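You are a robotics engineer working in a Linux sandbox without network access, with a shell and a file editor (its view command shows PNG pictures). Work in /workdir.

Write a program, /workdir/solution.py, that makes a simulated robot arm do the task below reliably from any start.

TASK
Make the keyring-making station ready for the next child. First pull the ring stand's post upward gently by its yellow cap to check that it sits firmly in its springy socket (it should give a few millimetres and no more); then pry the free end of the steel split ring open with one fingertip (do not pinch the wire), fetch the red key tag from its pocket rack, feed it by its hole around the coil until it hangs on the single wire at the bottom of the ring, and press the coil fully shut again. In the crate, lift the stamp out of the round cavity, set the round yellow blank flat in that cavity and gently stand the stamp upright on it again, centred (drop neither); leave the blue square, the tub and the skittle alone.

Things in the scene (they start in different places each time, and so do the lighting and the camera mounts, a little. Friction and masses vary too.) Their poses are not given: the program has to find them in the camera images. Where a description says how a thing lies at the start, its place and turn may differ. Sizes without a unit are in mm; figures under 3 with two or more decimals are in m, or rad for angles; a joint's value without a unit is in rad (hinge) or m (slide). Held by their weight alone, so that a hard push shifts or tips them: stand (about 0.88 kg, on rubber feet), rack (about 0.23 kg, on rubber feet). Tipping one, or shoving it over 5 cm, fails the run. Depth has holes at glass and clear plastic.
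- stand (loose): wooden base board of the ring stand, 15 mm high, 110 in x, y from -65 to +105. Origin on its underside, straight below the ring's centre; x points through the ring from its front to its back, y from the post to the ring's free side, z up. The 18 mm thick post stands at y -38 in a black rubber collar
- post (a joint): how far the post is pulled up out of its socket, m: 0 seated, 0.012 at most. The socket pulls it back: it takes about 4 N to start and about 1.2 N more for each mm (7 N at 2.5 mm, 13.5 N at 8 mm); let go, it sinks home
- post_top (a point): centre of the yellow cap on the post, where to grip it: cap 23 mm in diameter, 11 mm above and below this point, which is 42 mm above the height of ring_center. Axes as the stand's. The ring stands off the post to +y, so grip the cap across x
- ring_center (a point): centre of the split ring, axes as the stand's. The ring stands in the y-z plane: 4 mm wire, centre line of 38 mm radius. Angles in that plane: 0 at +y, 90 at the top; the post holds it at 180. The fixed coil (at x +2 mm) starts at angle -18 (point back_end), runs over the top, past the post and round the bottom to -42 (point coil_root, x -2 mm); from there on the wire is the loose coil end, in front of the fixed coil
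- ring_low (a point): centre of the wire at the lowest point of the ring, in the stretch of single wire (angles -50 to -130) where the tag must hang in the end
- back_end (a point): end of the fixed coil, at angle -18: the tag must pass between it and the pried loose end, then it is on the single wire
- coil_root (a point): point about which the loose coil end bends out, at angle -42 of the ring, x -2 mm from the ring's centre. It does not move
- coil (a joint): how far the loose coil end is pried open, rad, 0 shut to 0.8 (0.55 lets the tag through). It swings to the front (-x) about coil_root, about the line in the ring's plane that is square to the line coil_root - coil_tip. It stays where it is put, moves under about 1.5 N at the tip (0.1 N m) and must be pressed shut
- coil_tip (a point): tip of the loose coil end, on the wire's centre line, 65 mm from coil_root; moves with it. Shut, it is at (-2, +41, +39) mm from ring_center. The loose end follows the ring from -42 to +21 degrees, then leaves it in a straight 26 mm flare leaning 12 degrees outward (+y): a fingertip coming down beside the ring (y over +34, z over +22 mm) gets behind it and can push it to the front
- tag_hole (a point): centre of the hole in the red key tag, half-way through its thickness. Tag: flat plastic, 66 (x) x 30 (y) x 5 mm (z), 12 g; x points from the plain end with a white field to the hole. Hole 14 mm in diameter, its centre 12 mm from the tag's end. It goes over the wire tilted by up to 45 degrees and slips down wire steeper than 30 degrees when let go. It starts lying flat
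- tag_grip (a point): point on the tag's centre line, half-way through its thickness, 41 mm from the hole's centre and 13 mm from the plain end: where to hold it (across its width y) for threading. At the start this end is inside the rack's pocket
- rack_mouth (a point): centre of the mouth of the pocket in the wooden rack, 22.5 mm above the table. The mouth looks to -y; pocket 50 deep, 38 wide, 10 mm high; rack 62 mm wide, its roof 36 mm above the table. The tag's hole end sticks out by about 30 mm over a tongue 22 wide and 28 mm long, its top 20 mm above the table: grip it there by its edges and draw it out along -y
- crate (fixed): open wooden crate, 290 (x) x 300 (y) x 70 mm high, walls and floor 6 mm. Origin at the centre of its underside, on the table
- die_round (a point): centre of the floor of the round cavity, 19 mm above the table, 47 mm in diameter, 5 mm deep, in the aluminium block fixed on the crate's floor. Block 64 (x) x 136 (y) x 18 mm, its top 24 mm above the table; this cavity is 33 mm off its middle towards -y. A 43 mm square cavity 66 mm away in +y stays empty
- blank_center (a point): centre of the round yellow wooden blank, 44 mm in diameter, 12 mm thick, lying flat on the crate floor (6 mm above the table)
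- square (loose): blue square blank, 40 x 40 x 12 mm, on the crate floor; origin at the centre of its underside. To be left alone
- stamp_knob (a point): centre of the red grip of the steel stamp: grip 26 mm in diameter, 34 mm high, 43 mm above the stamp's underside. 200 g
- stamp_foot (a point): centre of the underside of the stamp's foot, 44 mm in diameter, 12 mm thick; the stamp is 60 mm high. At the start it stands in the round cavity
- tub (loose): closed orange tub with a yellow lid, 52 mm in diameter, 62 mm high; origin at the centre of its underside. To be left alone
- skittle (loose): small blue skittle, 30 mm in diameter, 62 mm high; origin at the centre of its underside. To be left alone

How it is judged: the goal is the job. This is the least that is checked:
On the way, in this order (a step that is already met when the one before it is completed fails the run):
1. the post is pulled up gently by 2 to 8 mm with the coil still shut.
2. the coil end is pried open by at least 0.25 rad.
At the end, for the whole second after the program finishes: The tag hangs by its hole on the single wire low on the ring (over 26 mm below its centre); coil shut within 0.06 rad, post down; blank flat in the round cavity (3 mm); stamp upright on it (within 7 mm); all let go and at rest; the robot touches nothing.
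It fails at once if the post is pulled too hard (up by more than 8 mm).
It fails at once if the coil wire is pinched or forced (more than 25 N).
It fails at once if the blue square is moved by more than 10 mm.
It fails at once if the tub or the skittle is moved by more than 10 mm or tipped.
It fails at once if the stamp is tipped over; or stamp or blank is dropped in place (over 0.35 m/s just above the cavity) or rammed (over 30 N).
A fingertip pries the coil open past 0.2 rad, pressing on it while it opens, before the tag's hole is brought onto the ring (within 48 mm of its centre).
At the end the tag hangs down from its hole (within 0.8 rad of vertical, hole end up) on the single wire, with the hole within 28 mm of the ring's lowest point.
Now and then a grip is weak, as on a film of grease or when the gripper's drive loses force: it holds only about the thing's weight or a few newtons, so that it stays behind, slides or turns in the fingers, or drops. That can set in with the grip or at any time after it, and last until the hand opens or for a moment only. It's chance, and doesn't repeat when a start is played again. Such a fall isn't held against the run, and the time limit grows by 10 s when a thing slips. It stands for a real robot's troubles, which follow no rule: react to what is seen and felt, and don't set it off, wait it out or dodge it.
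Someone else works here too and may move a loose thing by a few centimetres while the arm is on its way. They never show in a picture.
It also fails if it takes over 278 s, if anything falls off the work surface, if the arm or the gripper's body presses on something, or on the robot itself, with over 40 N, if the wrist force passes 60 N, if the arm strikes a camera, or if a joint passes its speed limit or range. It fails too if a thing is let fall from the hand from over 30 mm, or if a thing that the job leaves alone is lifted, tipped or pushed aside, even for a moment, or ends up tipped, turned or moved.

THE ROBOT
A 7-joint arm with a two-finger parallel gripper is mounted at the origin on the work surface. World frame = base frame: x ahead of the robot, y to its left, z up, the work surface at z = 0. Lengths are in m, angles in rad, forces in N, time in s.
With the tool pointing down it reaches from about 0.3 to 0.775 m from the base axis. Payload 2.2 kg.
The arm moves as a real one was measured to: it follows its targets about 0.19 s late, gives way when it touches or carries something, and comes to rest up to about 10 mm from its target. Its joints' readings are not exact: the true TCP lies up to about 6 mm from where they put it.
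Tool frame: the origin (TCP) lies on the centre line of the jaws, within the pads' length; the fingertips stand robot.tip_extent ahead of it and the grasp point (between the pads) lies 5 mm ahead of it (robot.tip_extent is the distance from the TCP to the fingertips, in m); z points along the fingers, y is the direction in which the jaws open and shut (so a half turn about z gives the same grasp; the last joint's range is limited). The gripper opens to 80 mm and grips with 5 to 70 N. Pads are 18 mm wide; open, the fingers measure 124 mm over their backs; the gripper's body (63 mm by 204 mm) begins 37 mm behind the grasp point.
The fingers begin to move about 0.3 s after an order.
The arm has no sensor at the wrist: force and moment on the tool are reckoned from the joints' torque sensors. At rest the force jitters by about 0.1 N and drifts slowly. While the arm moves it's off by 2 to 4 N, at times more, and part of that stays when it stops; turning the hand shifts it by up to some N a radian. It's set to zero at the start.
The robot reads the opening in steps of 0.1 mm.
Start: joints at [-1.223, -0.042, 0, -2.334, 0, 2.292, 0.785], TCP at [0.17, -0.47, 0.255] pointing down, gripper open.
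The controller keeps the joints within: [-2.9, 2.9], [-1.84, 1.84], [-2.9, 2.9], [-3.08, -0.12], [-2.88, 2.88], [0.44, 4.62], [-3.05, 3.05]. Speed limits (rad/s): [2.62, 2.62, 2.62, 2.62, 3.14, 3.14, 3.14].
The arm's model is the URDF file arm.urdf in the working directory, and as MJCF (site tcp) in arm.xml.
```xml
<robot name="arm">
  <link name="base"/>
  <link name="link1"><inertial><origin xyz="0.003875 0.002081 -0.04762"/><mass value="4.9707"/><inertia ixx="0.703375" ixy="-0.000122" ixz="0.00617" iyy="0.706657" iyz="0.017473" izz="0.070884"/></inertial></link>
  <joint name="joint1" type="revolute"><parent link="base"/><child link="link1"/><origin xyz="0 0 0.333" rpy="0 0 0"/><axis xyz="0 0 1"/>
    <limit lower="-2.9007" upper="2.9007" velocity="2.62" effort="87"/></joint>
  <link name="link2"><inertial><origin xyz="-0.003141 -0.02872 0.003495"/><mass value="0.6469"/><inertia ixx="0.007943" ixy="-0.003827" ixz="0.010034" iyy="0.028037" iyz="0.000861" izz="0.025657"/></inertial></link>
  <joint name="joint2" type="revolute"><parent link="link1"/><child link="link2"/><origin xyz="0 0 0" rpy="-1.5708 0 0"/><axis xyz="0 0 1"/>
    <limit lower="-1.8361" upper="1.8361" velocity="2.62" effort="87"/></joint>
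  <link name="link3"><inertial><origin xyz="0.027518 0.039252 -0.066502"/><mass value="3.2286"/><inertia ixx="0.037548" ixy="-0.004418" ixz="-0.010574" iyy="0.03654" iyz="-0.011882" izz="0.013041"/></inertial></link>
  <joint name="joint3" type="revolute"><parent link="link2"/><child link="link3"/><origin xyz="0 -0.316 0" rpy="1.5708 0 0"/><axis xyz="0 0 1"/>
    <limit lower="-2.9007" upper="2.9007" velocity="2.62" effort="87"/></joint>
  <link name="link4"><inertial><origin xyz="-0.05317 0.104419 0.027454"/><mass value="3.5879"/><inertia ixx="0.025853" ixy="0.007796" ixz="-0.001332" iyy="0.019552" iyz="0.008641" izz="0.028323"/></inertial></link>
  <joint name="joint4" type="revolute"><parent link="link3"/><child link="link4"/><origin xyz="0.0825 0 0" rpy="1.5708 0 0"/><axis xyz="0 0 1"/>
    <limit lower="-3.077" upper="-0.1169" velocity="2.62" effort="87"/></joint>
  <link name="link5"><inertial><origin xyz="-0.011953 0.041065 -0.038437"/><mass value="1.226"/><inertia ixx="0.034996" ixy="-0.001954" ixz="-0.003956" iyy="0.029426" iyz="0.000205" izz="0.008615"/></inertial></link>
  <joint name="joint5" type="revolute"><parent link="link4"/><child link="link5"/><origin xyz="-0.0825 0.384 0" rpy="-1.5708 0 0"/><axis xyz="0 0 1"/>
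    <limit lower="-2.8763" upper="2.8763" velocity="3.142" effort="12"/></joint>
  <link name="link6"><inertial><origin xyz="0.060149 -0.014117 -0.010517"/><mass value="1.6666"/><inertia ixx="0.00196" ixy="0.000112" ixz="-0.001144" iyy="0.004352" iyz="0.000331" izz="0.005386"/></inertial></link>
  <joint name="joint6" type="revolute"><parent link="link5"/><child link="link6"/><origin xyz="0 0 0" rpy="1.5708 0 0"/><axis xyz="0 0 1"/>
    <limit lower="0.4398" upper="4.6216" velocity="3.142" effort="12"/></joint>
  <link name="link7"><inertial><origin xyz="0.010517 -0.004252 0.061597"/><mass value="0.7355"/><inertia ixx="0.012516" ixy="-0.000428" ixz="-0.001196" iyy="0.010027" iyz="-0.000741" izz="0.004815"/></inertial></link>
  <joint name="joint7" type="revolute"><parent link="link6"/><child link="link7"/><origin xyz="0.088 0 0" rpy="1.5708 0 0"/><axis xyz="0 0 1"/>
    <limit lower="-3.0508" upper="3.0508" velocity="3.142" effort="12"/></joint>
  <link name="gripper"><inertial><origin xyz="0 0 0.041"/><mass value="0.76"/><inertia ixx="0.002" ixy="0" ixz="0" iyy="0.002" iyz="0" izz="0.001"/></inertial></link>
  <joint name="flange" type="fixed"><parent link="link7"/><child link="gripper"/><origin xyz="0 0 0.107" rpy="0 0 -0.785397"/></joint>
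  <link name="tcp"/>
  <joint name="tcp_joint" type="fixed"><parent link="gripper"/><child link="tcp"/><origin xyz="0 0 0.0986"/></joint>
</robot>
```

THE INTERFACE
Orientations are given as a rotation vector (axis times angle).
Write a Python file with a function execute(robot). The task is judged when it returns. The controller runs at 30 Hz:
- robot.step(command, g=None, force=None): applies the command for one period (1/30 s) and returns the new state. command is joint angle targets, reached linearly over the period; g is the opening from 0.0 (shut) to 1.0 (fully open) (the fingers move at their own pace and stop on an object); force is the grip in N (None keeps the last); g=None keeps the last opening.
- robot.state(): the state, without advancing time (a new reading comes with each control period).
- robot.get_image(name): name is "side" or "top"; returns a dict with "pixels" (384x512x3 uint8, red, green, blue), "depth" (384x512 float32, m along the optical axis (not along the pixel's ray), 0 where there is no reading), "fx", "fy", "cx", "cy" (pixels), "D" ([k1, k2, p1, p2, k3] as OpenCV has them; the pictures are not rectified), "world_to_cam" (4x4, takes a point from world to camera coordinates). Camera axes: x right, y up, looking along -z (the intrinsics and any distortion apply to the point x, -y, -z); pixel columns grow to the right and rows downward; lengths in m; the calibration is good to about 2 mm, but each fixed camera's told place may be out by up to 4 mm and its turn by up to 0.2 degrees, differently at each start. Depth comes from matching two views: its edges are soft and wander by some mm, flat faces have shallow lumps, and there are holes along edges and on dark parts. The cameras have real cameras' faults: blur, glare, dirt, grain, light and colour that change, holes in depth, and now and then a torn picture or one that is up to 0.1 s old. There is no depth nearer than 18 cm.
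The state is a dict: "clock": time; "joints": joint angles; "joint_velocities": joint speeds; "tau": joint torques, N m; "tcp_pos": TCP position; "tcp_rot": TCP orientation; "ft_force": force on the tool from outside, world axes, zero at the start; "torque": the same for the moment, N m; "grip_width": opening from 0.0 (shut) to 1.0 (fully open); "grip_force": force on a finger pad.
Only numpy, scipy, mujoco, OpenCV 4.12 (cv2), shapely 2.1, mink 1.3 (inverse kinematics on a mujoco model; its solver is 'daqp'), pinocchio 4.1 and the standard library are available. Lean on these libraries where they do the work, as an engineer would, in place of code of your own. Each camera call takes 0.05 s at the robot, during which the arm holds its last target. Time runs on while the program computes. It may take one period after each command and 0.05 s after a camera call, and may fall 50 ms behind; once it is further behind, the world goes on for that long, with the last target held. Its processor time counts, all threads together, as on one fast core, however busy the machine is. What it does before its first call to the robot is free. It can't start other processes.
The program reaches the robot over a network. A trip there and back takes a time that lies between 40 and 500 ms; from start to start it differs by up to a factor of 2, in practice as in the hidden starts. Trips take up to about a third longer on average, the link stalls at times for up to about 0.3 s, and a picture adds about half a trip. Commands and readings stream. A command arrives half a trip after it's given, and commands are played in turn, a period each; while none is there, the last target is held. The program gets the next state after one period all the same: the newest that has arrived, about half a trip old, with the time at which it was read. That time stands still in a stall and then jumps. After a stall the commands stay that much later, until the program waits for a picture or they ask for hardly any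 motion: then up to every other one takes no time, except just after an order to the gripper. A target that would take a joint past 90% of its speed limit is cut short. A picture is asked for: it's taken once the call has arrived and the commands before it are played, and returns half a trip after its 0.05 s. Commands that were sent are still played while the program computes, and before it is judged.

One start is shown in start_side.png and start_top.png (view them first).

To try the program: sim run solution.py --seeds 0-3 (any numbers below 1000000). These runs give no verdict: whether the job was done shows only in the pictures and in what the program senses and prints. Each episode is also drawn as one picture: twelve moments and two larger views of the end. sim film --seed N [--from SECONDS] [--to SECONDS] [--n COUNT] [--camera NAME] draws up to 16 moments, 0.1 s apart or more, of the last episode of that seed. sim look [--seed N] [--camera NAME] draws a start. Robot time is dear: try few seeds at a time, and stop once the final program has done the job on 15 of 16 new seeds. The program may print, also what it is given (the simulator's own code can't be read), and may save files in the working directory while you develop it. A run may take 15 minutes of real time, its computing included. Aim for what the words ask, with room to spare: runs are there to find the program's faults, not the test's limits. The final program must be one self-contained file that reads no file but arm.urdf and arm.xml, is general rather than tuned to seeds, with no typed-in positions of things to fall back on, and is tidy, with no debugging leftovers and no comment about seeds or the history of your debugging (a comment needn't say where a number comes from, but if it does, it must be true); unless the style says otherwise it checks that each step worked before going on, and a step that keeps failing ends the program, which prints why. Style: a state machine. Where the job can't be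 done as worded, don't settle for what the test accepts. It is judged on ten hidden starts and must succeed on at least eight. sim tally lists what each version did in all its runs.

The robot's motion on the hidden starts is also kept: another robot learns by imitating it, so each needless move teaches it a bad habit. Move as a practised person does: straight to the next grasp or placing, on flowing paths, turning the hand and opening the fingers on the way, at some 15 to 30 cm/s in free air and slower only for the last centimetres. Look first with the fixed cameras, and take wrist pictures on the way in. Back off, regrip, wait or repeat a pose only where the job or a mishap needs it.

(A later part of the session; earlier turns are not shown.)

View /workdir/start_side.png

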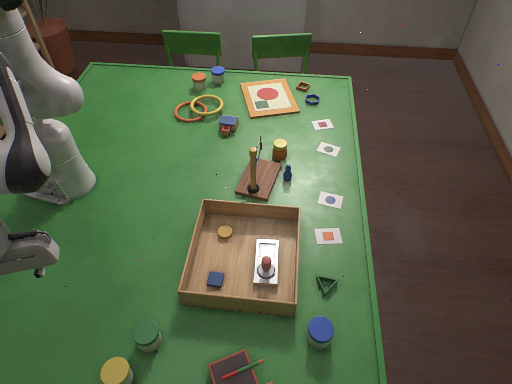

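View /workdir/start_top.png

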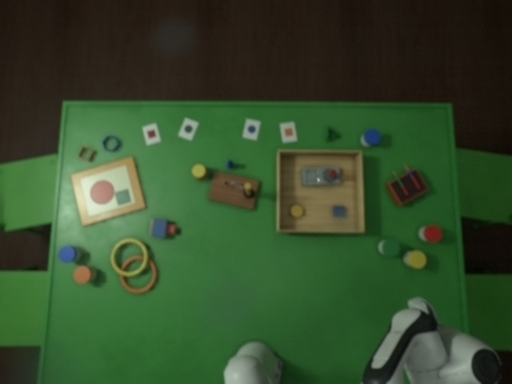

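```text
== 0  FAIL ['blank', 'stamp'] t=58 {'post': 3.12, 'coil': 0.79, 'tilt': 0.29, 'q7': 1.12, 'qv': 1.3, 'q4': 2.6, 'q3': 1.23, 'q5': 0.25, 'q6': 3.46} tag [ -1.71   2.1  -42.68] coil 0.003 rack 0 sq 0 moved [-1.5  -2.84]
   {'fL-ring': 61.4, 'fR-ring': 84.2, 'coil-fL': 1.9, 'ring-tag': 5.2, 'coil-fR': 4.0}
The post gives 3.5 mm at about 8 N.
tag [-0.98 -0.74 -0.36] [-31.06   0.05  10.61] -0.00030342368992582934 1.0
stand [-0.66 -2.33  0.  ] 0.008042499221498078 1
43 s, shut_coil: the coil is not shut
blank [ 42.    16.    38.84 -30.  ] 0.015370358
park 0.016624003535154745 [0.07 0.11 0.01]
Traceback (most recent call last):
  File "/workdir/dev/tf.py", line 65, in one
    try: job.run()
         ~~~~~~~^^
  File "/workdir/dev/sol.py", line 1124, in run
    state = state()
  File "/workdir/dev/sol.py", line 1630, in park_stamp
    self.move_stamp(self.parking_place())
    ~~~~~~~~~~~~~~~^^^^^^^^^^^^^^^^^^^^^^
  File "/workdir/dev/sol.py", line 1617, in move_stamp
    legs = [(goal.moved(0.005 * Z), SLOW)] * (arm.aim().p[2] > goal.p[2] + 0.005) + [(goal.moved(-0.003 * Z), CREEP)]
           ~~~~~~~~~~~~~~~~~~~~~~~~~~~~~~~~^~~~~~~~~~~~~~~~~~~~~~~~~~~~~~~~~~~~~~
TypeError: can't multiply sequence by non-int of type 'numpy.bool'

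== 1  FAIL ['blank', 'stamp'] t=59 {'post': 3.13, 'coil': 0.77, 'tilt': 0.21, 'q7': 1.17, 'qv': 0.87, 'q4': 2.51, 'q3': 1.21, 'q5': 0.57, 'q6': 3.59} tag [ -1.48   2.16 -42.73] coil -0.001 rack 0 sq 0 moved [-0.37 -2.22]
   {'fL-ring': 61.0, 'fR-ring': 62.2, 'coil-fL': 1.9, 'ring-tag': 4.2, 'coil-fR': 3.9}
The post gives 3.5 mm at about 8 N.
tag [-0.66  1.49  0.07] [-30.93  -0.01   9.97] -3.52606676986484e-05 1.0
stand [ 0.19 -3.    0.  ] 0.014097868230894095 1
blank [ 38.   24.   42.5 -18. ] 0.015023362
park 0.016749537479189336 [0.01 0.1  0.01]
Traceback (most recent call last):
  File "/workdir/dev/tf.py", line 65, in one
    try: job.run()
         ~~~~~~~^^
  File "/workdir/dev/sol.py", line 1124, in run
    state = state()
  File "/workdir/dev/sol.py", line 1630, in park_stamp
    self.move_stamp(self.parking_place())
    ~~~~~~~~~~~~~~~^^^^^^^^^^^^^^^^^^^^^^
  File "/workdir/dev/sol.py", line 1617, in move_stamp
    legs = [(goal.moved(0.005 * Z), SLOW)] * (arm.aim().p[2] > goal.p[2] + 0.005) + [(goal.moved(-0.003 * Z), CREEP)]
           ~~~~~~~~~~~~~~~~~~~~~~~~~~~~~~~~^~~~~~~~~~~~~~~~~~~~~~~~~~~~~~~~~~~~~~
TypeError: can't multiply sequence by non-int of type 'numpy.bool'

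== 2  FAIL ['tag', 'coil', 'blank', 'stamp'] t=17650 {'post': 2.74, 'coil': 0.8, 'tilt': 0.43, 'q7': 1.12, 'qv': 1.31, 'q4': 2.86, 'q3': 1.22, 'q5': 0.78, 'q6': 3.34} tag [-167.45 -105.24 -132.4 ] coil 0.800 rack 0 sq 0 moved [ 1.17 -0.27]
   {'fR-ring': 62.7, 'fL-ring': 60.6, 'coil-fL': 2.1, 'coil-gripper': 3.7}
The post gives 4.3 mm at about 8 N.
tag [-1.48 -0.11  0.02] [-34.68  -0.01  11.9 ] 6.543556251816823e-05 1.0
stand [ 1.13 -0.    0.  ] 0.03364896204921816 1
31 s, aim_tag: the coil is no longer open far enough
tag at [0.4  0.09 0.  ] [0. 0. 1.]
tag at [0.4  0.09 0.  ] [0. 0. 1.]
tag at [0.4  0.09 0.  ] [0. 0. 1.]
tag at [0.4  0.09 0.  ] [0. 0. 1.]
tag at [0.4  0.09 0.  ] [0. 0. 1.]
tag at [0.4  0.09 0.  ] [ 0. -0.  1.]
tag at [0.4  0.09 0.  ] [0. 0. 1.]
tag at [0.4  0.09 0.  ] [0. 0. 1.]
tag at [0.4  0.09 0.  ] [0. 0. 1.]
tag at [0.4  0.09 0.  ] [0. 0. 1.]
tag at [0.4  0.09 0.  ] [0. 0. 1.]
tag at [0.4  0.09 0.  ] [0. 0. 1.]
tag at [0.4  0.09 0.  ] [0. 0. 1.]
tag at [0.4  0.09 0.  ] [0. 0. 1.]
tag at [0.4  0.09 0.  ] [0. 0. 1.]
tag at [0.4  0.09 0.  ] [0. 0. 1.]
tag at [0.4  0.09 0.  ] [0. 0. 1.]
tag at [0.4  0.09 0.  ] [0. 0. 1.]
tag at [0.4  0.09 0.  ] [0. 0. 1.]
tag at [0.4  0.09 0.  ] [0. 0. 1.]
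tag at [0.4  0.09 0.  ] [0. 0. 1.]
tag at [0.4  0.09 0.  ] [0. 0. 1.]
tag at [0.4  0.09 0.  ] [0. 0. 1.]
tag at [0.4  0.09 0.  ] [0. 0. 1.]
tag at [0.4  0.09 0.  ] [0. 0. 1.]
tag at [0.4  0.09 0.  ] [0. 0. 1.]
tag at [0.4  0.09 0.  ] [0. 0. 1.]
tag at [0.4  0.09 0.  ] [0. 0. 1.]
tag at [0.4  0.09 0.  ] [0. 0. 1.]
tag at [0.4  0.09 0.  ] [ 0. -0.  1.]
tag at [0.4  0.09 0.  ] [0. 0. 1.]
tag at [0.4  0.09 0.  ] [0. 0. 1.]
tag at [0.4  0.09 0.  ] [0. 0. 1.]
tag at [0.4  0.09 0.  ] [0. 0. 1.]
tag at [0.4  0.09 0.  ] [0. 0. 1.]
tag at [0.4  0.09 0.  ] [0. 0. 1.]
tag at [0.4  0.09 0.  ] [0. 0. 1.]
tag at [0.4  0.09 0.  ] [0. 0. 1.]
tag at [0.4  0.09 0.  ] [0. 0. 1.]
tag at [0.4  0.09 0.  ] [0. 0. 1.]
tag at [0.4  0.09 0.  ] [0. 0. 1.]
tag at [0.4  0.09 0.  ] [0. 0. 1.]
tag at [0.4  0.09 0.  ] [0. 0. 1.]
tag at [0.4  0.09 0.  ] [0. 0. 1.]
tag at [0.4  0.09 0.  ] [0. 0. 1.]
tag at [0.4  0.09 0.  ] [0. 0. 1.]
tag at [0.4  0.09 0.  ] [0. 0. 1.]
tag at [0.4  0.09 0.  ] [0. 0. 1.]
tag at [0.4  0.09 0.  ] [0. 0. 1.]
tag at [0.4  0.09 0.  ] [0. 0. 1.]
tag at [0.4  0.09 0.  ] [0. 0. 1.]
tag at [0.4  0.09 0.  ] [0. 0. 1.]
tag at [0.4  0.09 0.  ] [0. 0. 1.]
tag at [0.4  0.09 0.  ] [0. 0. 1.]
tag at [0.4  0.09 0.  ] [0. 0. 1.]
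tag at [0.4  0.09 0.  ] [ 0. -0.  1.]
tag at [0.4  0.09 0.  ] [0. 0. 1.]
tag at [0.4  0.09 0.  ] [0. 0. 1.]
tag at [0.4  0.09 0.  ] [0. 0. 1.]
tag at [0.4  0.09 0.  ] [0. 0. 1.]
tag at [0.4  0.09 0.  ] [0. 0. 1.]
tag at [0.4  0.09 0.  ] [0. 0. 1.]
tag at [0.4  0.09 0.  ] [0. 0. 1.]
tag at [0.4  0.09 0.  ] [0. 0. 1.]
tag at [0.4  0.09 0.  ] [0. 0. 1.]
tag at [0.4  0.09 0.  ] [0. 0. 1.]
tag at [0.4  0.09 0.  ] [ 0. -0.  1.]
tag at [0.4  0.09 0.  ] [0. 0. 1.]
tag at [0.4  0.09 0.  ] [0. 0. 1.]
tag at [0.4  0.09 0.  ] [0. 0. 1.]
tag at [0.4  0.09 0.  ] [0. 0. 1.]
tag at [0.4  0.09 0.  ] [0. 0. 1.]
tag at [0.4  0.09 0.  ] [0. 0. 1.]
tag at [0.4  0.09 0.  ] [0. 0. 1.]
tag at [0.4  0.09 0.  ] [0. 0. 1.]
tag at [0.4  0.09 0.  ] [0. 0. 1.]
tag at [0.4  0.09 0.  ] [0. 0. 1.]
tag at [0.4  0.09 0.  ] [0. 0. 1.]
tag at [0.4  0.09 0.  ] [0. 0. 1.]
tag at [0.4  0.09 0.  ] [0. 0. 1.]
tag at [0.4  0.09 0.  ] [0. 0. 1.]
tag at [0.4  0.09 0.  ] [0. 0. 1.]
tag at [0.4  0.09 0.  ] [ 0. -0.  1.]
tag at [0.4  0.09 0.  ] [0. 0. 1.]
tag at [0.4  0.09 0.  ] [0. 0. 1.]
tag at [0.4  0.09 0.  ] [0. 0. 1.]
tag at [0.4  0.09 0.  ] [0. 0. 1.]
tag at [0.4  0.09 0.  ] [0. 0. 1.]
tag at [0.4  0.09 0.  ] [0. 0. 1.]
tag at [0.4  0.09 0.  ] [0. 0. 1.]
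tag at [0.4  0.09 0.  ] [0. 0. 1.]
tag at [0.4  0.09 0.  ] [0. 0. 1.]
tag at [0.4  0.09 0.  ] [0. 0. 1.]
tag at [0.4  0.09 0.  ] [0. 0. 1.]
tag at [0.4  0.09 0.  ] [0. 0. 1.]
tag at [0.4  0.09 0.  ] [0. 0. 1.]
tag at [0.4  0.09 0.  ] [0. 0. 1.]
tag at [0.4  0.09 0.  ] [0. 0. 1.]
tag at [0.4  0.09 0.  ] [0. 0. 1.]
tag at [0.4  0.09 0.  ] [0. 0. 1.]
tag at [0.4  0.09 0.  ] [0. 0. 1.]
tag at [0.4  0.09 0.  ] [0. 0. 1.]
tag at [0.4  0.09 0.  ] [0. 0. 1.]
tag at [0.4  0.09 0.  ] [0. 0. 1.]
tag at [0.4  0.09 0.  ] [0. 0. 1.]
tag at [0.4  0.09 0.  ] [0. 0. 1.]
tag at [0.4  0.09 0.  ] [0. 0. 1.]
tag at [0.4  0.09 0.  ] [0. 0. 1.]
tag at [0.4  0.09 0.  ] [0. 0. 1.]
tag at [0.4  0.09 0.  ] [0. 0. 1.]
tag at [0.4  0.09 0.  ] [0. 0. 1.]
tag at [0.4  0.09 0.  ] [0. 0. 1.]
tag at [0.4  0.09 0.  ] [0. 0. 1.]
tag at [0.4  0.09 0.  ] [ 0. -0.  1.]
tag at [0.4  0.09 0.  ] [0. 0. 1.]
tag at [0.4  0.09 0.  ] [0. 0. 1.]
tag at [0.4  0.09 0.  ] [0. 0. 1.]
tag at [0.4  0.09 0.  ] [0. 0. 1.]
tag at [0.4  0.09 0.  ] [0. 0. 1.]
tag at [0.4  0.09 0.  ] [0. 0. 1.]
tag at [0.4  0.09 0.  ] [0. 0. 1.]
tag at [0.4  0.09 0.  ] [0. 0. 1.]
tag at [0.4  0.09 0.  ] [0. 0. 1.]
tag at [0.4  0.09 0.  ] [0. 0. 1.]
tag at [0.4  0.09 0.  ] [0. 0. 1.]
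tag at [0.4  0.09 0.  ] [ 0. -0.  1.]
tag at [0.4  0.09 0.  ] [0. 0. 1.]
tag at [0.4  0.09 0.  ] [ 0. -0.  1.]
tag at [0.4  0.09 0.  ] [0. 0. 1.]
tag at [0.4  0.09 0.  ] [0. 0. 1.]
tag at [0.4  0.09 0.  ] [0. 0. 1.]
tag at [0.4  0.09 0.  ] [0. 0. 1.]
tag at [0.4  0.09 0.  ] [0. 0. 1.]
tag at [0.4  0.09 0.  ] [0. 0. 1.]
tag at [0.4  0.09 0.  ] [0. 0. 1.]
tag at [0.4  0.09 0.  ] [0. 0. 1.]
tag at [0.4  0.09 0.  ] [0. 0. 1.]
tag at [0.4  0.09 0.  ] [0. 0. 1.]
tag at [0.4  0.09 0.  ] [0. 0. 1.]
tag at [0.4  0.09 0.  ] [0. 0. 1.]
tag at [0.4  0.09 0.  ] [0. 0. 1.]
tag at [0.4  0.09 0.  ] [0. 0. 1.]
tag at [0.4  0.09 0.  ] [0. 0. 1.]
tag at [0.4  0.09 0.  ] [0. 0. 1.]
tag at [0.4  0.09 0.  ] [0. 0. 1.]
tag at [0.4  0.09 0.  ] [0. 0. 1.]
tag at [0.4  0.09 0.  ] [0. 0. 1.]
tag at [0.4  0.09 0.  ] [0. 0. 1.]
tag at [0.4  0.09 0.  ] [0. 0. 1.]
tag at [0.4  0.09 0.  ] [0. 0. 1.]
tag at [0.4  0.09 0.  ] [0. 0. 1.]
tag at [0.4  0.09 0.  ] [ 0. -0.  1.]
tag at [0.4  0.09 0.  ] [0. 0. 1.]
tag at [0.4  0.09 0.  ] [0. 0. 1.]
tag at [0.4  0.09 0.  ] [0. 0. 1.]
tag at [0.4  0.09 0.  ] [0. 0. 1.]
tag at [0.4  0.09 0.  ] [0. 0. 1.]
tag at [0.4  0.09 0.  ] [0. 0. 1.]
tag at [0.4  0.09 0.  ] [0. 0. 1.]
tag at [0.4  0.09 0.  ] [0. 0. 1.]
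tag at [0.4  0.09 0.  ] [0. 0. 1.]
tag at [0.4  0.09 0.  ] [0. 0. 1.]
tag at [0.4  0.09 0.  ] [0. 0. 1.]
tag at [0.4  0.09 0.  ] [0. 0. 1.]
tag at [0.4  0.09 0.  ] [0. 0. 1.]
tag at [0.4  0.09 0.  ] [0. 0. 1.]
tag at [0.4  0.09 0.  ] [0. 0. 1.]
tag at [0.4  0.09 0.  ] [0. 0. 1.]
tag at [0.4  0.09 0.  ] [0. 0. 1.]
tag at [0.4  0.09 0.  ] [0. 0. 1.]
tag at [0.4  0.09 0.  ] [0. 0. 1.]
tag at [0.4  0.09 0.  ] [0. 0. 1.]
tag at [0.4  0.09 0.  ] [0. 0. 1.]
tag at [0.4  0.09 0.  ] [0. 0. 1.]
tag at [0.4  0.09 0.  ] [0. 0. 1.]
tag at [0.4  0.09 0.  ] [0. 0. 1.]
tag at [0.4  0.09 0.  ] [0. 0. 1.]
tag at [0.4  0.09 0.  ] [0. 0. 1.]
tag at [0.4  0.09 0.  ] [0. 0. 1.]
tag at [0.4  0.09 0.  ] [0. 0. 1.]
tag at [0.4  0.09 0.  ] [0. 0. 1.]
tag at [0.4  0.09 0.  ] [0. 0. 1.]
tag at [0.4  0.09 0.  ] [0. 0. 1.]
tag at [0.4  0.09 0.  ] [0. 0. 1.]
tag at [0.4  0.09 0.  ] [0. 0. 1.]
tag at [0.4  0.09 0.  ] [0. 0. 1.]
tag at [0.4  0.09 0.  ] [0. 0. 1.]
tag at [0.4  0.09 0.  ] [0. 0. 1.]
tag at [0.4  0.09 0.  ] [0. 0. 1.]
tag at [0.4  0.09 0.  ] [0. 0. 1.]
tag at [0.4  0.09 0.  ] [0. 0. 1.]
tag at [0.4  0.09 0.  ] [0. 0. 1.]
tag at [0.4  0.09 0.  ] [0. 0. 1.]
tag at [0.4  0.09 0.  ] [0. 0. 1.]
tag at [0.4  0.09 0.  ] [0. 0. 1.]
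tag at [0.4  0.09 0.  ] [0. 0. 1.]
tag at [0.4  0.09 0.  ] [0. 0. 1.]
tag at [0.4  0.09 0.  ] [0. 0. 1.]
tag at [0.4  0.09 0.  ] [ 0. -0.  1.]
2275 s, pick_tag_up: a finger met something on the way down
tag at [0.4  0.09 0.  ] [0. 0. 1.]
tag at [0.4  0.09 0.  ] [0. 0. 1.]
tag at [0.4  0.09 0.  ] [0. 0. 1.]
tag at [0.4  0.09 0.  ] [0. 0. 1.]
tag at [0.4  0.09 0.  ] [0. 0. 1.]
tag at [0.4  0.09 0.  ] [0. 0. 1.]
tag at [0.4  0.09 0.  ] [0. 0. 1.]
tag at [0.4  0.09 0.  ] [0. 0. 1.]
tag at [0.4  0.09 0.  ] [0. 0. 1.]
tag at [0.4  0.09 0.  ] [0. 0. 1.]
2383 s, pick_tag_up: a finger met something on the way down
tag at [0.4  0.09 0.  ] [0. 0. 1.]
tag at [0.4  0.09 0.  ] [0. 0. 1.]
tag at [0.4  0.09 0.  ] [ 0. -0.  1.]
tag at [0.4  0.09 0.  ] [0. 0. 1.]
tag at [0.4  0.09 0.  ] [0. 0. 1.]
tag at [0.4  0.09 0.  ] [0. 0. 1.]
tag at [0.4  0.09 0.  ] [0. 0. 1.]
tag at [0.4  0.09 0.  ] [0. 0. 1.]
tag at [0.4  0.09 0.  ] [0. 0. 1.]
tag at [0.4  0.09 0.  ] [0. 0. 1.]
tag at [0.4  0.09 0.  ] [0. 0. 1.]
tag at [0.4  0.09 0.  ] [0. 0. 1.]
tag at [0.4  0.09 0.  ] [0. 0. 1.]
tag at [0.4  0.09 0.  ] [0. 0. 1.]
tag at [0.4  0.09 0.  ] [0. 0. 1.]
tag at [0.4  0.09 0.  ] [0. 0. 1.]
tag at [0.4  0.09 0.  ] [0. 0. 1.]
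tag at [0.4  0.09 0.  ] [0. 0. 1.]
tag at [0.4  0.09 0.  ] [ 0. -0.  1.]
tag at [0.4  0.09 0.  ] [0. 0. 1.]
tag at [0.4  0.09 0.  ] [0. 0. 1.]
tag at [0.4  0.09 0.  ] [0. 0. 1.]
tag at [0.4  0.09 0.  ] [0. 0. 1.]
tag at [0.4  0.09 0.  ] [0. 0. 1.]
tag at [0.4  0.09 0.  ] [0. 0. 1.]
tag at [0.4  0.09 0.  ] [0. 0. 1.]
tag at [0.4  0.09 0.  ] [0. 0. 1.]
tag at [0.4  0.09 0.  ] [0. 0. 1.]
tag at [0.4  0.09 0.  ] [0. 0. 1.]
tag at [0.4  0.09 0.  ] [0. 0. 1.]
tag at [0.4  0.09 0.  ] [0. 0. 1.]
tag at [0.4  0.09 0.  ] [0. 0. 1.]
tag at [0.4  0.09 0.  ] [0. 0. 1.]
tag at [0.4  0.09 0.  ] [0. 0. 1.]
tag at [0.4  0.09 0.  ] [0. 0. 1.]
tag at [0.4  0.09 0.  ] [0. 0. 1.]
tag at [0.4  0.09 0.  ] [0. 0. 1.]
tag at [0.4  0.09 0.  ] [0. 0. 1.]
tag at [0.4  0.09 0.  ] [0. 0. 1.]
tag at [0.4  0.09 0.  ] [0. 0. 1.]
tag at [0.4  0.09 0.  ] [0. 0. 1.]
tag at [0.4  0.09 0.  ] [0. 0. 1.]
tag at [0.4  0.09 0.  ] [0. 0. 1.]
tag at [0.4  0.09 0.  ] [0. 0. 1.]
tag at [0.4  0.09 0.  ] [0. 0. 1.]
tag at [0.4  0.09 0.  ] [0. 0. 1.]
tag at [0.4  0.09 0.  ] [0. 0. 1.]
tag at [0.4  0.09 0.  ] [0. 0. 1.]
tag at [0.4  0.09 0.  ] [0. 0. 1.]
tag at [0.4  0.09 0.  ] [0. 0. 1.]
tag at [0.4  0.09 0.  ] [ 0. -0.  1.]
tag at [0.4  0.09 0.  ] [0. 0. 1.]
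tag at [0.4  0.09 0.  ] [0. 0. 1.]
tag at [0.4  0.09 0.  ] [0. 0. 1.]
tag at [0.4  0.09 0.  ] [0. 0. 1.]
tag at [0.4  0.09 0.  ] [0. 0. 1.]
tag at [0.4  0.09 0.  ] [0. 0. 1.]
tag at [0.4  0.09 0.  ] [0. 0. 1.]
tag at [0.4  0.09 0.  ] [0. 0. 1.]
tag at [0.4  0.09 0.  ] [0. 0. 1.]
tag at [0.4  0.09 0.  ] [0. 0. 1.]
tag at [0.4  0.09 0.  ] [0. 0. 1.]
tag at [0.4  0.09 0.  ] [0. 0. 1.]
tag at [0.4  0.09 0.  ] [0. 0. 1.]
tag at [0.4  0.09 0.  ] [0. 0. 1.]
tag at [0.4  0.09 0.  ] [0. 0. 1.]
tag at [0.4  0.09 0.  ] [0. 0. 1.]
tag at [0.4  0.09 0.  ] [0. 0. 1.]
tag at [0.4  0.09 0.  ] [0. 0. 1.]
tag at [0.4  0.09 0.  ] [0. 0. 1.]
tag at [0.4  0.09 0.  ] [0. 0. 1.]
tag at [0.4  0.09 0.  ] [0. 0. 1.]
tag at [0.4  0.09 0.  ] [0. 0. 1.]
tag at [0.4  0.09 0.  ] [0. 0. 1.]
tag at [0.4  0.09 0.  ] [0. 0. 1.]
tag at [0.4  0.09 0.  ] [0. 0. 1.]
tag at [0.4  0.09 0.  ] [0. 0. 1.]
tag at [0.4  0.09 0.  ] [0. 0. 1.]
tag at [0.4  0.09 0.  ] [ 0. -0.  1.]
tag at [0.4  0.09 0.  ] [0. 0. 1.]
tag at [0.4  0.09 0.  ] [0. 0. 1.]
tag at [0.4  0.09 0.  ] [0. 0. 1.]
tag at [0.4  0.09 0.  ] [0. 0. 1.]
tag at [0.4  0.09 0.  ] [0. 0. 1.]
tag at [0.4  0.09 0.  ] [0. 0. 1.]
tag at [0.4  0.09 0.  ] [0. 0. 1.]
tag at [0.4  0.09 0.  ] [0. 0. 1.]
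tag at [0.4  0.09 0.  ] [0. 0. 1.]
tag at [0.4  0.09 0.  ] [0. 0. 1.]
tag at [0.4  0.09 0.  ] [0. 0. 1.]
tag at [0.4  0.09 0.  ] [0. 0. 1.]
tag at [0.4  0.09 0.  ] [0. 0. 1.]
tag at [0.4  0.09 0.  ] [0. 0. 1.]
tag at [0.4  0.09 0.  ] [0. 0. 1.]
tag at [0.4  0.09 0.  ] [0. 0. 1.]
tag at [0.4  0.09 0.  ] [0. 0. 1.]
tag at [0.4  0.09 0.  ] [ 0. -0.  1.]
tag at [0.4  0.09 0.  ] [0. 0. 1.]
tag at [0.4  0.09 0.  ] [0. 0. 1.]
tag at [0.4  0.09 0.  ] [0. 0. 1.]
tag at [0.4  0.09 0.  ] [0. 0. 1.]
tag at [0.4  0.09 0.  ] [0. 0. 1.]
tag at [0.4  0.09 0.  ] [0. 0. 1.]
tag at [0.4  0.09 0.  ] [0. 0. 1.]
tag at [0.4  0.09 0.  ] [0. 0. 1.]
tag at [0.4  0.09 0.  ] [0. 0. 1.]
tag at [0.4  0.09 0.  ] [0. 0. 1.]
tag at [0.4  0.09 0.  ] [0. 0. 1.]
tag at [0.4  0.09 0.  ] [0. 0. 1.]
tag at [0.4  0.09 0.  ] [0. 0. 1.]
tag at [0.4  0.09 0.  ] [0. 0. 1.]
tag at [0.4  0.09 0.  ] [0. 0. 1.]
tag at [0.4  0.09 0.  ] [0. 0. 1.]
tag at [0.4  0.09 0.  ] [0. 0. 1.]
tag at [0.4  0.09 0.  ] [0. 0. 1.]
tag at [0.4  0.09 0.  ] [0. 0. 1.]
tag at [0.4  0.09 0.  ] [0. 0. 1.]
tag at [0.4  0.09 0.  ] [0. 0. 1.]
tag at [0.4  0.09 0.  ] [0. 0. 1.]
tag at [0.4  0.09 0.  ] [0. 0. 1.]
tag at [0.4  0.09 0.  ] [0. 0. 1.]
tag at [0.4  0.09 0.  ] [0. 0. 1.]
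tag at [0.4  0.09 0.  ] [ 0. -0.  1.]
tag at [0.4  0.09 0.  ] [0. 0. 1.]
tag at [0.4  0.09 0.  ] [0. 0. 1.]
tag at [0.4  0.09 0.  ] [0. 0. 1.]
tag at [0.4  0.09 0.  ] [0. 0. 1.]
tag at [0.4  0.09 0.  ] [ 0. -0.  1.]
tag at [0.4  0.09 0.  ] [0. 0. 1.]
tag at [0.4  0.09 0.  ] [0. 0. 1.]
< truncated lines 391-1297 >
... ] [0. 0. 1.]
tag at [0.4  0.09 0.  ] [0. 0. 1.]
tag at [0.4  0.09 0.  ] [0. 0. 1.]
tag at [0.4  0.09 0.  ] [0. 0. 1.]
tag at [0.4  0.09 0.  ] [0. 0. 1.]
tag at [0.4  0.09 0.  ] [0. 0. 1.]
tag at [0.4  0.09 0.  ] [0. 0. 1.]
tag at [0.4  0.09 0.  ] [0. 0. 1.]
tag at [0.4  0.09 0.  ] [0. 0. 1.]
tag at [0.4  0.09 0.  ] [0. 0. 1.]
tag at [0.4  0.09 0.  ] [0. 0. 1.]
tag at [0.4  0.09 0.  ] [0. 0. 1.]
tag at [0.4  0.09 0.  ] [0. 0. 1.]
tag at [0.4  0.09 0.  ] [0. 0. 1.]
tag at [0.4  0.09 0.  ] [0. 0. 1.]
tag at [0.4  0.09 0.  ] [0. 0. 1.]
tag at [0.4  0.09 0.  ] [ 0. -0.  1.]
tag at [0.4  0.09 0.  ] [0. 0. 1.]
tag at [0.4  0.09 0.  ] [ 0. -0.  1.]
tag at [0.4  0.09 0.  ] [0. 0. 1.]
tag at [0.4  0.09 0.  ] [0. 0. 1.]
tag at [0.4  0.09 0.  ] [0. 0. 1.]
tag at [0.4  0.09 0.  ] [0. 0. 1.]
tag at [0.4  0.09 0.  ] [0. 0. 1.]
tag at [0.4  0.09 0.  ] [0. 0. 1.]
tag at [0.4  0.09 0.  ] [0. 0. 1.]
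tag at [0.4  0.09 0.  ] [0. 0. 1.]
tag at [0.4  0.09 0.  ] [ 0. -0.  1.]
tag at [0.4  0.09 0.  ] [0. 0. 1.]
tag at [0.4  0.09 0.  ] [0. 0. 1.]
tag at [0.4  0.09 0.  ] [0. 0. 1.]
tag at [0.4  0.09 0.  ] [ 0. -0.  1.]
tag at [0.4  0.09 0.  ] [0. 0. 1.]
tag at [0.4  0.09 0.  ] [0. 0. 1.]
tag at [0.4  0.09 0.  ] [0. 0. 1.]
tag at [0.4  0.09 0.  ] [0. 0. 1.]
tag at [0.4  0.09 0.  ] [0. 0. 1.]
tag at [0.4  0.09 0.  ] [0. 0. 1.]
tag at [0.4  0.09 0.  ] [ 0. -0.  1.]
tag at [0.4  0.09 0.  ] [ 0. -0.  1.]
tag at [0.4  0.09 0.  ] [0. 0. 1.]
tag at [0.4  0.09 0.  ] [0. 0. 1.]
tag at [0.4  0.09 0.  ] [0. 0. 1.]
tag at [0.4  0.09 0.  ] [0. 0. 1.]
tag at [0.4  0.09 0.  ] [0. 0. 1.]
tag at [0.4  0.09 0.  ] [0. 0. 1.]
tag at [0.4  0.09 0.  ] [0. 0. 1.]
tag at [0.4  0.09 0.  ] [0. 0. 1.]
tag at [0.4  0.09 0.  ] [0. 0. 1.]
tag at [0.4  0.09 0.  ] [0. 0. 1.]
tag at [0.4  0.09 0.  ] [0. 0. 1.]
tag at [0.4  0.09 0.  ] [0. 0. 1.]
tag at [0.4  0.09 0.  ] [0. 0. 1.]
tag at [0.4  0.09 0.  ] [0. 0. 1.]
tag at [0.4  0.09 0.  ] [0. 0. 1.]
tag at [0.4  0.09 0.  ] [0. 0. 1.]
tag at [0.4  0.09 0.  ] [0. 0. 1.]
tag at [0.4  0.09 0.  ] [0. 0. 1.]
tag at [0.4  0.09 0.  ] [0. 0. 1.]
tag at [0.4  0.09 0.  ] [0. 0. 1.]
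tag at [0.4  0.09 0.  ] [0. 0. 1.]
tag at [0.4  0.09 0.  ] [0. 0. 1.]
tag at [0.4  0.09 0.  ] [0. 0. 1.]
tag at [0.4  0.09 0.  ] [0. 0. 1.]
tag at [0.4  0.09 0.  ] [0. 0. 1.]
tag at [0.4  0.09 0.  ] [0. 0. 1.]
tag at [0.4  0.09 0.  ] [0. 0. 1.]
tag at [0.4  0.09 0.  ] [0. 0. 1.]
tag at [0.4  0.09 0.  ] [0. 0. 1.]
tag at [0.4  0.09 0.  ] [0. 0. 1.]
tag at [0.4  0.09 0.  ] [0. 0. 1.]
tag at [0.4  0.09 0.  ] [0. 0. 1.]
tag at [0.4  0.09 0.  ] [0. 0. 1.]
tag at [0.4  0.09 0.  ] [0. 0. 1.]
tag at [0.4  0.09 0.  ] [0. 0. 1.]
tag at [0.4  0.09 0.  ] [0. 0. 1.]
tag at [0.4  0.09 0.  ] [0. 0. 1.]
tag at [0.4  0.09 0.  ] [0. 0. 1.]
tag at [0.4  0.09 0.  ] [0. 0. 1.]
tag at [0.4  0.09 0.  ] [0. 0. 1.]
tag at [0.4  0.09 0.  ] [0. 0. 1.]
tag at [0.4  0.09 0.  ] [0. 0. 1.]
tag at [0.4  0.09 0.  ] [0. 0. 1.]
tag at [0.4  0.09 0.  ] [0. 0. 1.]
tag at [0.4  0.09 0.  ] [0. 0. 1.]
tag at [0.4  0.09 0.  ] [0. 0. 1.]
tag at [0.4  0.09 0.  ] [0. 0. 1.]
tag at [0.4  0.09 0.  ] [0. 0. 1.]
tag at [0.4  0.09 0.  ] [0. 0. 1.]
tag at [0.4  0.09 0.  ] [0. 0. 1.]
tag at [0.4  0.09 0.  ] [0. 0. 1.]
tag at [0.4  0.09 0.  ] [0. 0. 1.]
tag at [0.4  0.09 0.  ] [0. 0. 1.]
tag at [0.4  0.09 0.  ] [0. 0. 1.]
tag at [0.4  0.09 0.  ] [0. 0. 1.]
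tag at [0.4  0.09 0.  ] [0. 0. 1.]
tag at [0.4  0.09 0.  ] [0. 0. 1.]
tag at [0.4  0.09 0.  ] [0. 0. 1.]
tag at [0.4  0.09 0.  ] [0. 0. 1.]
tag at [0.4  0.09 0.  ] [0. 0. 1.]
tag at [0.4  0.09 0.  ] [0. 0. 1.]
tag at [0.4  0.09 0.  ] [0. 0. 1.]
tag at [0.4  0.09 0.  ] [0. 0. 1.]
tag at [0.4  0.09 0.  ] [0. 0. 1.]
tag at [0.4  0.09 0.  ] [0. 0. 1.]
tag at [0.4  0.09 0.  ] [0. 0. 1.]
tag at [0.4  0.09 0.  ] [0. 0. 1.]
tag at [0.4  0.09 0.  ] [0. 0. 1.]
tag at [0.4  0.09 0.  ] [0. 0. 1.]
tag at [0.4  0.09 0.  ] [0. 0. 1.]
tag at [0.4  0.09 0.  ] [ 0. -0.  1.]
tag at [0.4  0.09 0.  ] [0. 0. 1.]
tag at [0.4  0.09 0.  ] [0. 0. 1.]
tag at [0.4  0.09 0.  ] [0. 0. 1.]
tag at [0.4  0.09 0.  ] [0. 0. 1.]
tag at [0.4  0.09 0.  ] [0. 0. 1.]
tag at [0.4  0.09 0.  ] [ 0. -0.  1.]
tag at [0.4  0.09 0.  ] [0. 0. 1.]
tag at [0.4  0.09 0.  ] [0. 0. 1.]
tag at [0.4  0.09 0.  ] [0. 0. 1.]
tag at [0.4  0.09 0.  ] [0. 0. 1.]
tag at [0.4  0.09 0.  ] [0. 0. 1.]
tag at [0.4  0.09 0.  ] [0. 0. 1.]
tag at [0.4  0.09 0.  ] [0. 0. 1.]
tag at [0.4  0.09 0.  ] [0. 0. 1.]
tag at [0.4  0.09 0.  ] [0. 0. 1.]
tag at [0.4  0.09 0.  ] [0. 0. 1.]
tag at [0.4  0.09 0.  ] [0. 0. 1.]
tag at [0.4  0.09 0.  ] [0. 0. 1.]
tag at [0.4  0.09 0.  ] [0. 0. 1.]
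tag at [0.4  0.09 0.  ] [0. 0. 1.]
tag at [0.4  0.09 0.  ] [0. 0. 1.]
tag at [0.4  0.09 0.  ] [ 0. -0.  1.]
tag at [0.4  0.09 0.  ] [0. 0. 1.]
tag at [0.4  0.09 0.  ] [ 0. -0.  1.]
tag at [0.4  0.09 0.  ] [0. 0. 1.]
tag at [0.4  0.09 0.  ] [0. 0. 1.]
tag at [0.4  0.09 0.  ] [0. 0. 1.]
tag at [0.4  0.09 0.  ] [ 0. -0.  1.]
tag at [0.4  0.09 0.  ] [0. 0. 1.]
tag at [0.4  0.09 0.  ] [0. 0. 1.]
tag at [0.4  0.09 0.  ] [ 0. -0.  1.]
tag at [0.4  0.09 0.  ] [0. 0. 1.]
tag at [0.4  0.09 0.  ] [0. 0. 1.]
tag at [0.4  0.09 0.  ] [0. 0. 1.]
tag at [0.4  0.09 0.  ] [0. 0. 1.]
tag at [0.4  0.09 0.  ] [0. 0. 1.]
tag at [0.4  0.09 0.  ] [0. 0. 1.]
tag at [0.4  0.09 0.  ] [0. 0. 1.]
tag at [0.4  0.09 0.  ] [0. 0. 1.]
tag at [0.4  0.09 0.  ] [0. 0. 1.]
tag at [0.4  0.09 0.  ] [0. 0. 1.]
tag at [0.4  0.09 0.  ] [ 0. -0.  1.]
tag at [0.4  0.09 0.  ] [0. 0. 1.]
tag at [0.4  0.09 0.  ] [0. 0. 1.]
tag at [0.4  0.09 0.  ] [0. 0. 1.]
tag at [0.4  0.09 0.  ] [0. 0. 1.]
tag at [0.4  0.09 0.  ] [0. 0. 1.]
tag at [0.4  0.09 0.  ] [0. 0. 1.]
tag at [0.4  0.09 0.  ] [0. 0. 1.]
tag at [0.4  0.09 0.  ] [0. 0. 1.]
tag at [0.4  0.09 0.  ] [0. 0. 1.]
tag at [0.4  0.09 0.  ] [0. 0. 1.]
tag at [0.4  0.09 0.  ] [0. 0. 1.]
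tag at [0.4  0.09 0.  ] [0. 0. 1.]
tag at [0.4  0.09 0.  ] [0. 0. 1.]
tag at [0.4  0.09 0.  ] [0. 0. 1.]
tag at [0.4  0.09 0.  ] [0. 0. 1.]
tag at [0.4  0.09 0.  ] [ 0. -0.  1.]
tag at [0.4  0.09 0.  ] [0. 0. 1.]
tag at [0.4  0.09 0.  ] [0. 0. 1.]
tag at [0.4  0.09 0.  ] [0. 0. 1.]
tag at [0.4  0.09 0.  ] [0. 0. 1.]
tag at [0.4  0.09 0.  ] [0. 0. 1.]
tag at [0.4  0.09 0.  ] [0. 0. 1.]
tag at [0.4  0.09 0.  ] [0. 0. 1.]
tag at [0.4  0.09 0.  ] [0. 0. 1.]
tag at [0.4  0.09 0.  ] [0. 0. 1.]
tag at [0.4  0.09 0.  ] [0. 0. 1.]
tag at [0.4  0.09 0.  ] [0. 0. 1.]
tag at [0.4  0.09 0.  ] [0. 0. 1.]
tag at [0.4  0.09 0.  ] [0. 0. 1.]
tag at [0.4  0.09 0.  ] [0. 0. 1.]
tag at [0.4  0.09 0.  ] [0. 0. 1.]
tag at [0.4  0.09 0.  ] [0. 0. 1.]
tag at [0.4  0.09 0.  ] [0. 0. 1.]
tag at [0.4  0.09 0.  ] [0. 0. 1.]
tag at [0.4  0.09 0.  ] [0. 0. 1.]
tag at [0.4  0.09 0.  ] [0. 0. 1.]
tag at [0.4  0.09 0.  ] [0. 0. 1.]
tag at [0.4  0.09 0.  ] [0. 0. 1.]
tag at [0.4  0.09 0.  ] [0. 0. 1.]
tag at [0.4  0.09 0.  ] [0. 0. 1.]
tag at [0.4  0.09 0.  ] [0. 0. 1.]
tag at [0.4  0.09 0.  ] [0. 0. 1.]
tag at [0.4  0.09 0.  ] [0. 0. 1.]
tag at [0.4  0.09 0.  ] [0. 0. 1.]
tag at [0.4  0.09 0.  ] [0. 0. 1.]
tag at [0.4  0.09 0.  ] [0. 0. 1.]
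tag at [0.4  0.09 0.  ] [0. 0. 1.]
tag at [0.4  0.09 0.  ] [0. 0. 1.]
tag at [0.4  0.09 0.  ] [0. 0. 1.]
tag at [0.4  0.09 0.  ] [ 0. -0.  1.]
tag at [0.4  0.09 0.  ] [0. 0. 1.]
tag at [0.4  0.09 0.  ] [0. 0. 1.]
tag at [0.4  0.09 0.  ] [0. 0. 1.]
tag at [0.4  0.09 0.  ] [ 0. -0.  1.]
tag at [0.4  0.09 0.  ] [0. 0. 1.]
tag at [0.4  0.09 0.  ] [0. 0. 1.]
tag at [0.4  0.09 0.  ] [0. 0. 1.]
tag at [0.4  0.09 0.  ] [0. 0. 1.]
tag at [0.4  0.09 0.  ] [0. 0. 1.]
tag at [0.4  0.09 0.  ] [0. 0. 1.]
tag at [0.4  0.09 0.  ] [0. 0. 1.]
tag at [0.4  0.09 0.  ] [0. 0. 1.]
tag at [0.4  0.09 0.  ] [0. 0. 1.]
tag at [0.4  0.09 0.  ] [0. 0. 1.]
tag at [0.4  0.09 0.  ] [0. 0. 1.]
tag at [0.4  0.09 0.  ] [0. 0. 1.]
tag at [0.4  0.09 0.  ] [ 0. -0.  1.]
tag at [0.4  0.09 0.  ] [0. 0. 1.]
tag at [0.4  0.09 0.  ] [0. 0. 1.]
tag at [0.4  0.09 0.  ] [0. 0. 1.]
tag at [0.4  0.09 0.  ] [0. 0. 1.]
tag at [0.4  0.09 0.  ] [0. 0. 1.]
tag at [0.4  0.09 0.  ] [0. 0. 1.]
tag at [0.4  0.09 0.  ] [0. 0. 1.]
tag at [0.4  0.09 0.  ] [0. 0. 1.]
tag at [0.4  0.09 0.  ] [0. 0. 1.]
tag at [0.4  0.09 0.  ] [0. 0. 1.]
tag at [0.4  0.09 0.  ] [0. 0. 1.]
tag at [0.4  0.09 0.  ] [0. 0. 1.]
tag at [0.4  0.09 0.  ] [0. 0. 1.]
tag at [0.4  0.09 0.  ] [0. 0. 1.]
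tag at [0.4  0.09 0.  ] [0. 0. 1.]
tag at [0.4  0.09 0.  ] [0. 0. 1.]
tag at [0.4  0.09 0.  ] [0. 0. 1.]
tag at [0.4  0.09 0.  ] [0. 0. 1.]
tag at [0.4  0.09 0.  ] [ 0. -0.  1.]
tag at [0.4  0.09 0.  ] [0. 0. 1.]
tag at [0.4  0.09 0.  ] [0. 0. 1.]
tag at [0.4  0.09 0.  ] [0. 0. 1.]
tag at [0.4  0.09 0.  ] [0. 0. 1.]
tag at [0.4  0.09 0.  ] [0. 0. 1.]
tag at [0.4  0.09 0.  ] [0. 0. 1.]
tag at [0.4  0.09 0.  ] [0. 0. 1.]
tag at [0.4  0.09 0.  ] [0. 0. 1.]
tag at [0.4  0.09 0.  ] [0. 0. 1.]
tag at [0.4  0.09 0.  ] [0. 0. 1.]
tag at [0.4  0.09 0.  ] [0. 0. 1.]
tag at [0.4  0.09 0.  ] [0. 0. 1.]
tag at [0.4  0.09 0.  ] [ 0. -0.  1.]
tag at [0.4  0.09 0.  ] [0. 0. 1.]
tag at [0.4  0.09 0.  ] [0. 0. 1.]
tag at [0.4  0.09 0.  ] [0. 0. 1.]
tag at [0.4  0.09 0.  ] [0. 0. 1.]
tag at [0.4  0.09 0.  ] [0. 0. 1.]
tag at [0.4  0.09 0.  ] [0. 0. 1.]
tag at [0.4  0.09 0.  ] [0. 0. 1.]
tag at [0.4  0.09 0.  ] [0. 0. 1.]
tag at [0.4  0.09 0.  ] [0. 0. 1.]
tag at [0.4  0.09 0.  ] [0. 0. 1.]
tag at [0.4  0.09 0.  ] [0. 0. 1.]
tag at [0.4  0.09 0.  ] [0. 0. 1.]
tag at [0.4  0.09 0.  ] [0. 0. 1.]
tag at [0.4  0.09 0.  ] [0. 0. 1.]
tag at [0.4  0.09 0.  ] [0. 0. 1.]
tag at [0.4  0.09 0.  ] [0. 0. 1.]
tag at [0.4  0.09 0.  ] [0. 0. 1.]
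tag at [0.4  0.09 0.  ] [0. 0. 1.]
tag at [0.4  0.09 0.  ] [0. 0. 1.]
tag at [0.4  0.09 0.  ] [0. 0. 1.]
tag at [0.4  0.09 0.  ] [0. 0. 1.]
tag at [0.4  0.09 0.  ] [0. 0. 1.]
tag at [0.4  0.09 0.  ] [0. 0. 1.]
tag at [0.4  0.09 0.  ] [ 0. -0.  1.]
tag at [0.4  0.09 0.  ] [0. 0. 1.]
tag at [0.4  0.09 0.  ] [0. 0. 1.]
tag at [0.4  0.09 0.  ] [0. 0. 1.]
tag at [0.4  0.09 0.  ] [0. 0. 1.]
tag at [0.4  0.09 0.  ] [0. 0. 1.]
tag at [0.4  0.09 0.  ] [0. 0. 1.]
tag at [0.4  0.09 0.  ] [0. 0. 1.]
tag at [0.4  0.09 0.  ] [0. 0. 1.]
tag at [0.4  0.09 0.  ] [ 0. -0.  1.]
tag at [0.4  0.09 0.  ] [0. 0. 1.]
tag at [0.4  0.09 0.  ] [0. 0. 1.]
tag at [0.4  0.09 0.  ] [0. 0. 1.]
tag at [0.4  0.09 0.  ] [0. 0. 1.]
tag at [0.4  0.09 0.  ] [0. 0. 1.]
tag at [0.4  0.09 0.  ] [0. 0. 1.]
tag at [0.4  0.09 0.  ] [0. 0. 1.]
tag at [0.4  0.09 0.  ] [0. 0. 1.]
tag at [0.4  0.09 0.  ] [0. 0. 1.]
tag at [0.4  0.09 0.  ] [0. 0. 1.]
tag at [0.4  0.09 0.  ] [0. 0. 1.]
tag at [0.4  0.09 0.  ] [0. 0. 1.]
tag at [0.4  0.09 0.  ] [0. 0. 1.]
tag at [0.4  0.09 0.  ] [0. 0. 1.]
tag at [0.4  0.09 0.  ] [0. 0. 1.]
tag at [0.4  0.09 0.  ] [0. 0. 1.]
tag at [0.4  0.09 0.  ] [0. 0. 1.]
tag at [0.4  0.09 0.  ] [ 0. -0.  1.]
tag at [0.4  0.09 0.  ] [0. 0. 1.]
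tag at [0.4  0.09 0.  ] [0. 0. 1.]
tag at [0.4  0.09 0.  ] [0. 0. 1.]
tag at [0.4  0.09 0.  ] [0. 0. 1.]
tag at [0.4  0.09 0.  ] [0. 0. 1.]
tag at [0.4  0.09 0.  ] [0. 0. 1.]
tag at [0.4  0.09 0.  ] [0. 0. 1.]
tag at [0.4  0.09 0.  ] [0. 0. 1.]
tag at [0.4  0.09 0.  ] [0. 0. 1.]
tag at [0.4  0.09 0.  ] [0. 0. 1.]
tag at [0.4  0.09 0.  ] [0. 0. 1.]
tag at [0.4  0.09 0.  ] [0. 0. 1.]
tag at [0.4  0.09 0.  ] [0. 0. 1.]
tag at [0.4  0.09 0.  ] [0. 0. 1.]
tag at [0.4  0.09 0.  ] [0. 0. 1.]
tag at [0.4  0.09 0.  ] [0. 0. 1.]
tag at [0.4  0.09 0.  ] [0. 0. 1.]
tag at [0.4  0.09 0.  ] [0. 0. 1.]
17649 s, pick_tag_up: a finger met something on the way down
Giving up: pick_tag_up has failed 4 times.
== 3  FAIL ['blank', 'stamp'] t=57 {'post': 2.36, 'coil': 0.74, 'tilt': 0.32, 'q7': 1.17, 'qv': 1.16, 'q4': 2.59, 'q3': 1.27, 'q5': 0.76, 'q6': 3.98} tag [ -0.66   1.67 -42.69] coil -0.000 rack 0 sq 0 moved [-1.32 -1.6 ]
   {'fR-ring': 62.4, 'fL-ring': 60.2, 'coil-fL': 2.1, 'ring-tag': 4.9, 'coil-fR': 3.4}
The post gives 5.7 mm at about 8 N.
tag [ 0.32 -0.33  0.42] [-37.25  -0.06  11.31] -0.000639675412119024 1.0
stand [-1.24 -1.75  0.  ] 0.02245619498969781 1
blank [ 30.   16.   46.4 -18. ] 0.014284209
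park 0.015589512884616852 [-0.02  0.01  0.01]
Traceback (most recent call last):
  File "/workdir/dev/tf.py", line 65, in one
    try: job.run()
         ~~~~~~~^^
  File "/workdir/dev/sol.py", line 1124, in run
    state = state()
  File "/workdir/dev/sol.py", line 1630, in park_stamp
    self.move_stamp(self.parking_place())
    ~~~~~~~~~~~~~~~^^^^^^^^^^^^^^^^^^^^^^
  File "/workdir/dev/sol.py", line 1617, in move_stamp
    legs = [(goal.moved(0.005 * Z), SLOW)] * (arm.aim().p[2] > goal.p[2] + 0.005) + [(goal.moved(-0.003 * Z), CREEP)]
           ~~~~~~~~~~~~~~~~~~~~~~~~~~~~~~~~^~~~~~~~~~~~~~~~~~~~~~~~~~~~~~~~~~~~~~
TypeError: can't multiply sequence by non-int of type 'numpy.bool'

== 4  FAIL ['blank', 'stamp'] t=55 {'post': 3.18, 'coil': 0.79, 'tilt': 0.06, 'q7': 1.37, 'qv': 1.31, 'q4': 2.81, 'q3': 1.46, 'q5': 0.5, 'q6': 3.99} tag [ -2.04  -1.63 -42.74] coil -0.001 rack 0 sq 0 moved [-0.57 -0.92]
   {'fL-ring': 60.6, 'fR-ring': 60.7, 'coil-fL': 1.9, 'ring-tag': 4.3, 'coil-fR': 3.9}
The post gives 3.4 mm at about 8 N.
tag [ 0.68 -0.56 -1.64] [-36.29   0.07  10.38] 0.002087754172544063 1.0
stand [ 0.65 -0.29  0.  ] -0.004273898759787304 1
blank [ 30.    16.   -40.51 -96.  ] 0.012906185
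park 0.02050961211507612 [ 0.04 -0.1   0.01]
Traceback (most recent call last):
  File "/workdir/dev/tf.py", line 65, in one
    try: job.run()
         ~~~~~~~^^
  File "/workdir/dev/sol.py", line 1124, in run
    state = state()
  File "/workdir/dev/sol.py", line 1630, in park_stamp
    self.move_stamp(self.parking_place())
    ~~~~~~~~~~~~~~~^^^^^^^^^^^^^^^^^^^^^^
  File "/workdir/dev/sol.py", line 1617, in move_stamp
    legs = [(goal.moved(0.005 * Z), SLOW)] * (arm.aim().p[2] > goal.p[2] + 0.005) + [(goal.moved(-0.003 * Z), CREEP)]
           ~~~~~~~~~~~~~~~~~~~~~~~~~~~~~~~~^~~~~~~~~~~~~~~~~~~~~~~~~~~~~~~~~~~~~~
TypeError: can't multiply sequence by non-int of type 'numpy.bool'

== 5  FAIL ['blank', 'stamp'] t=57 {'post': 3.24, 'coil': 0.78, 'tilt': 0.12, 'q7': 1.31, 'qv': 0.94, 'q4': 2.56, 'q3': 1.23, 'q5': 0.52, 'q6': 3.61} tag [ -2.42  -0.74 -42.63] coil -0.001 rack 0 sq 0 moved [-0.06 -0.51]
   {'fR-ring': 61.9, 'fL-ring': 60.3, 'coil-fL': 1.9, 'ring-tag': 3.8, 'coil-fR': 3.5}
The post gives 3.7 mm at about 8 N.
tag [-1.83 -1.77 -1.71] [-32.22   0.    10.76] 0.00021422375984762036 1.0
stand [0.2  1.37 0.  ] 0.0017778255818666489 1
blank [ 42.   16.  -45.5  54. ] 0.014175917
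park 0.015915485659619054 [ 0.03 -0.1   0.01]
Traceback (most recent call last):
  File "/workdir/dev/tf.py", line 65, in one
    try: job.run()
         ~~~~~~~^^
  File "/workdir/dev/sol.py", line 1124, in run
    state = state()
  File "/workdir/dev/sol.py", line 1630, in park_stamp
    self.move_stamp(self.parking_place())
    ~~~~~~~~~~~~~~~^^^^^^^^^^^^^^^^^^^^^^
  File "/workdir/dev/sol.py", line 1617, in move_stamp
    legs = [(goal.moved(0.005 * Z), SLOW)] * (arm.aim().p[2] > goal.p[2] + 0.005) + [(goal.moved(-0.003 * Z), CREEP)]
           ~~~~~~~~~~~~~~~~~~~~~~~~~~~~~~~~^~~~~~~~~~~~~~~~~~~~~~~~~~~~~~~~~~~~~~
TypeError: can't multiply sequence by non-int of type 'numpy.bool'
```

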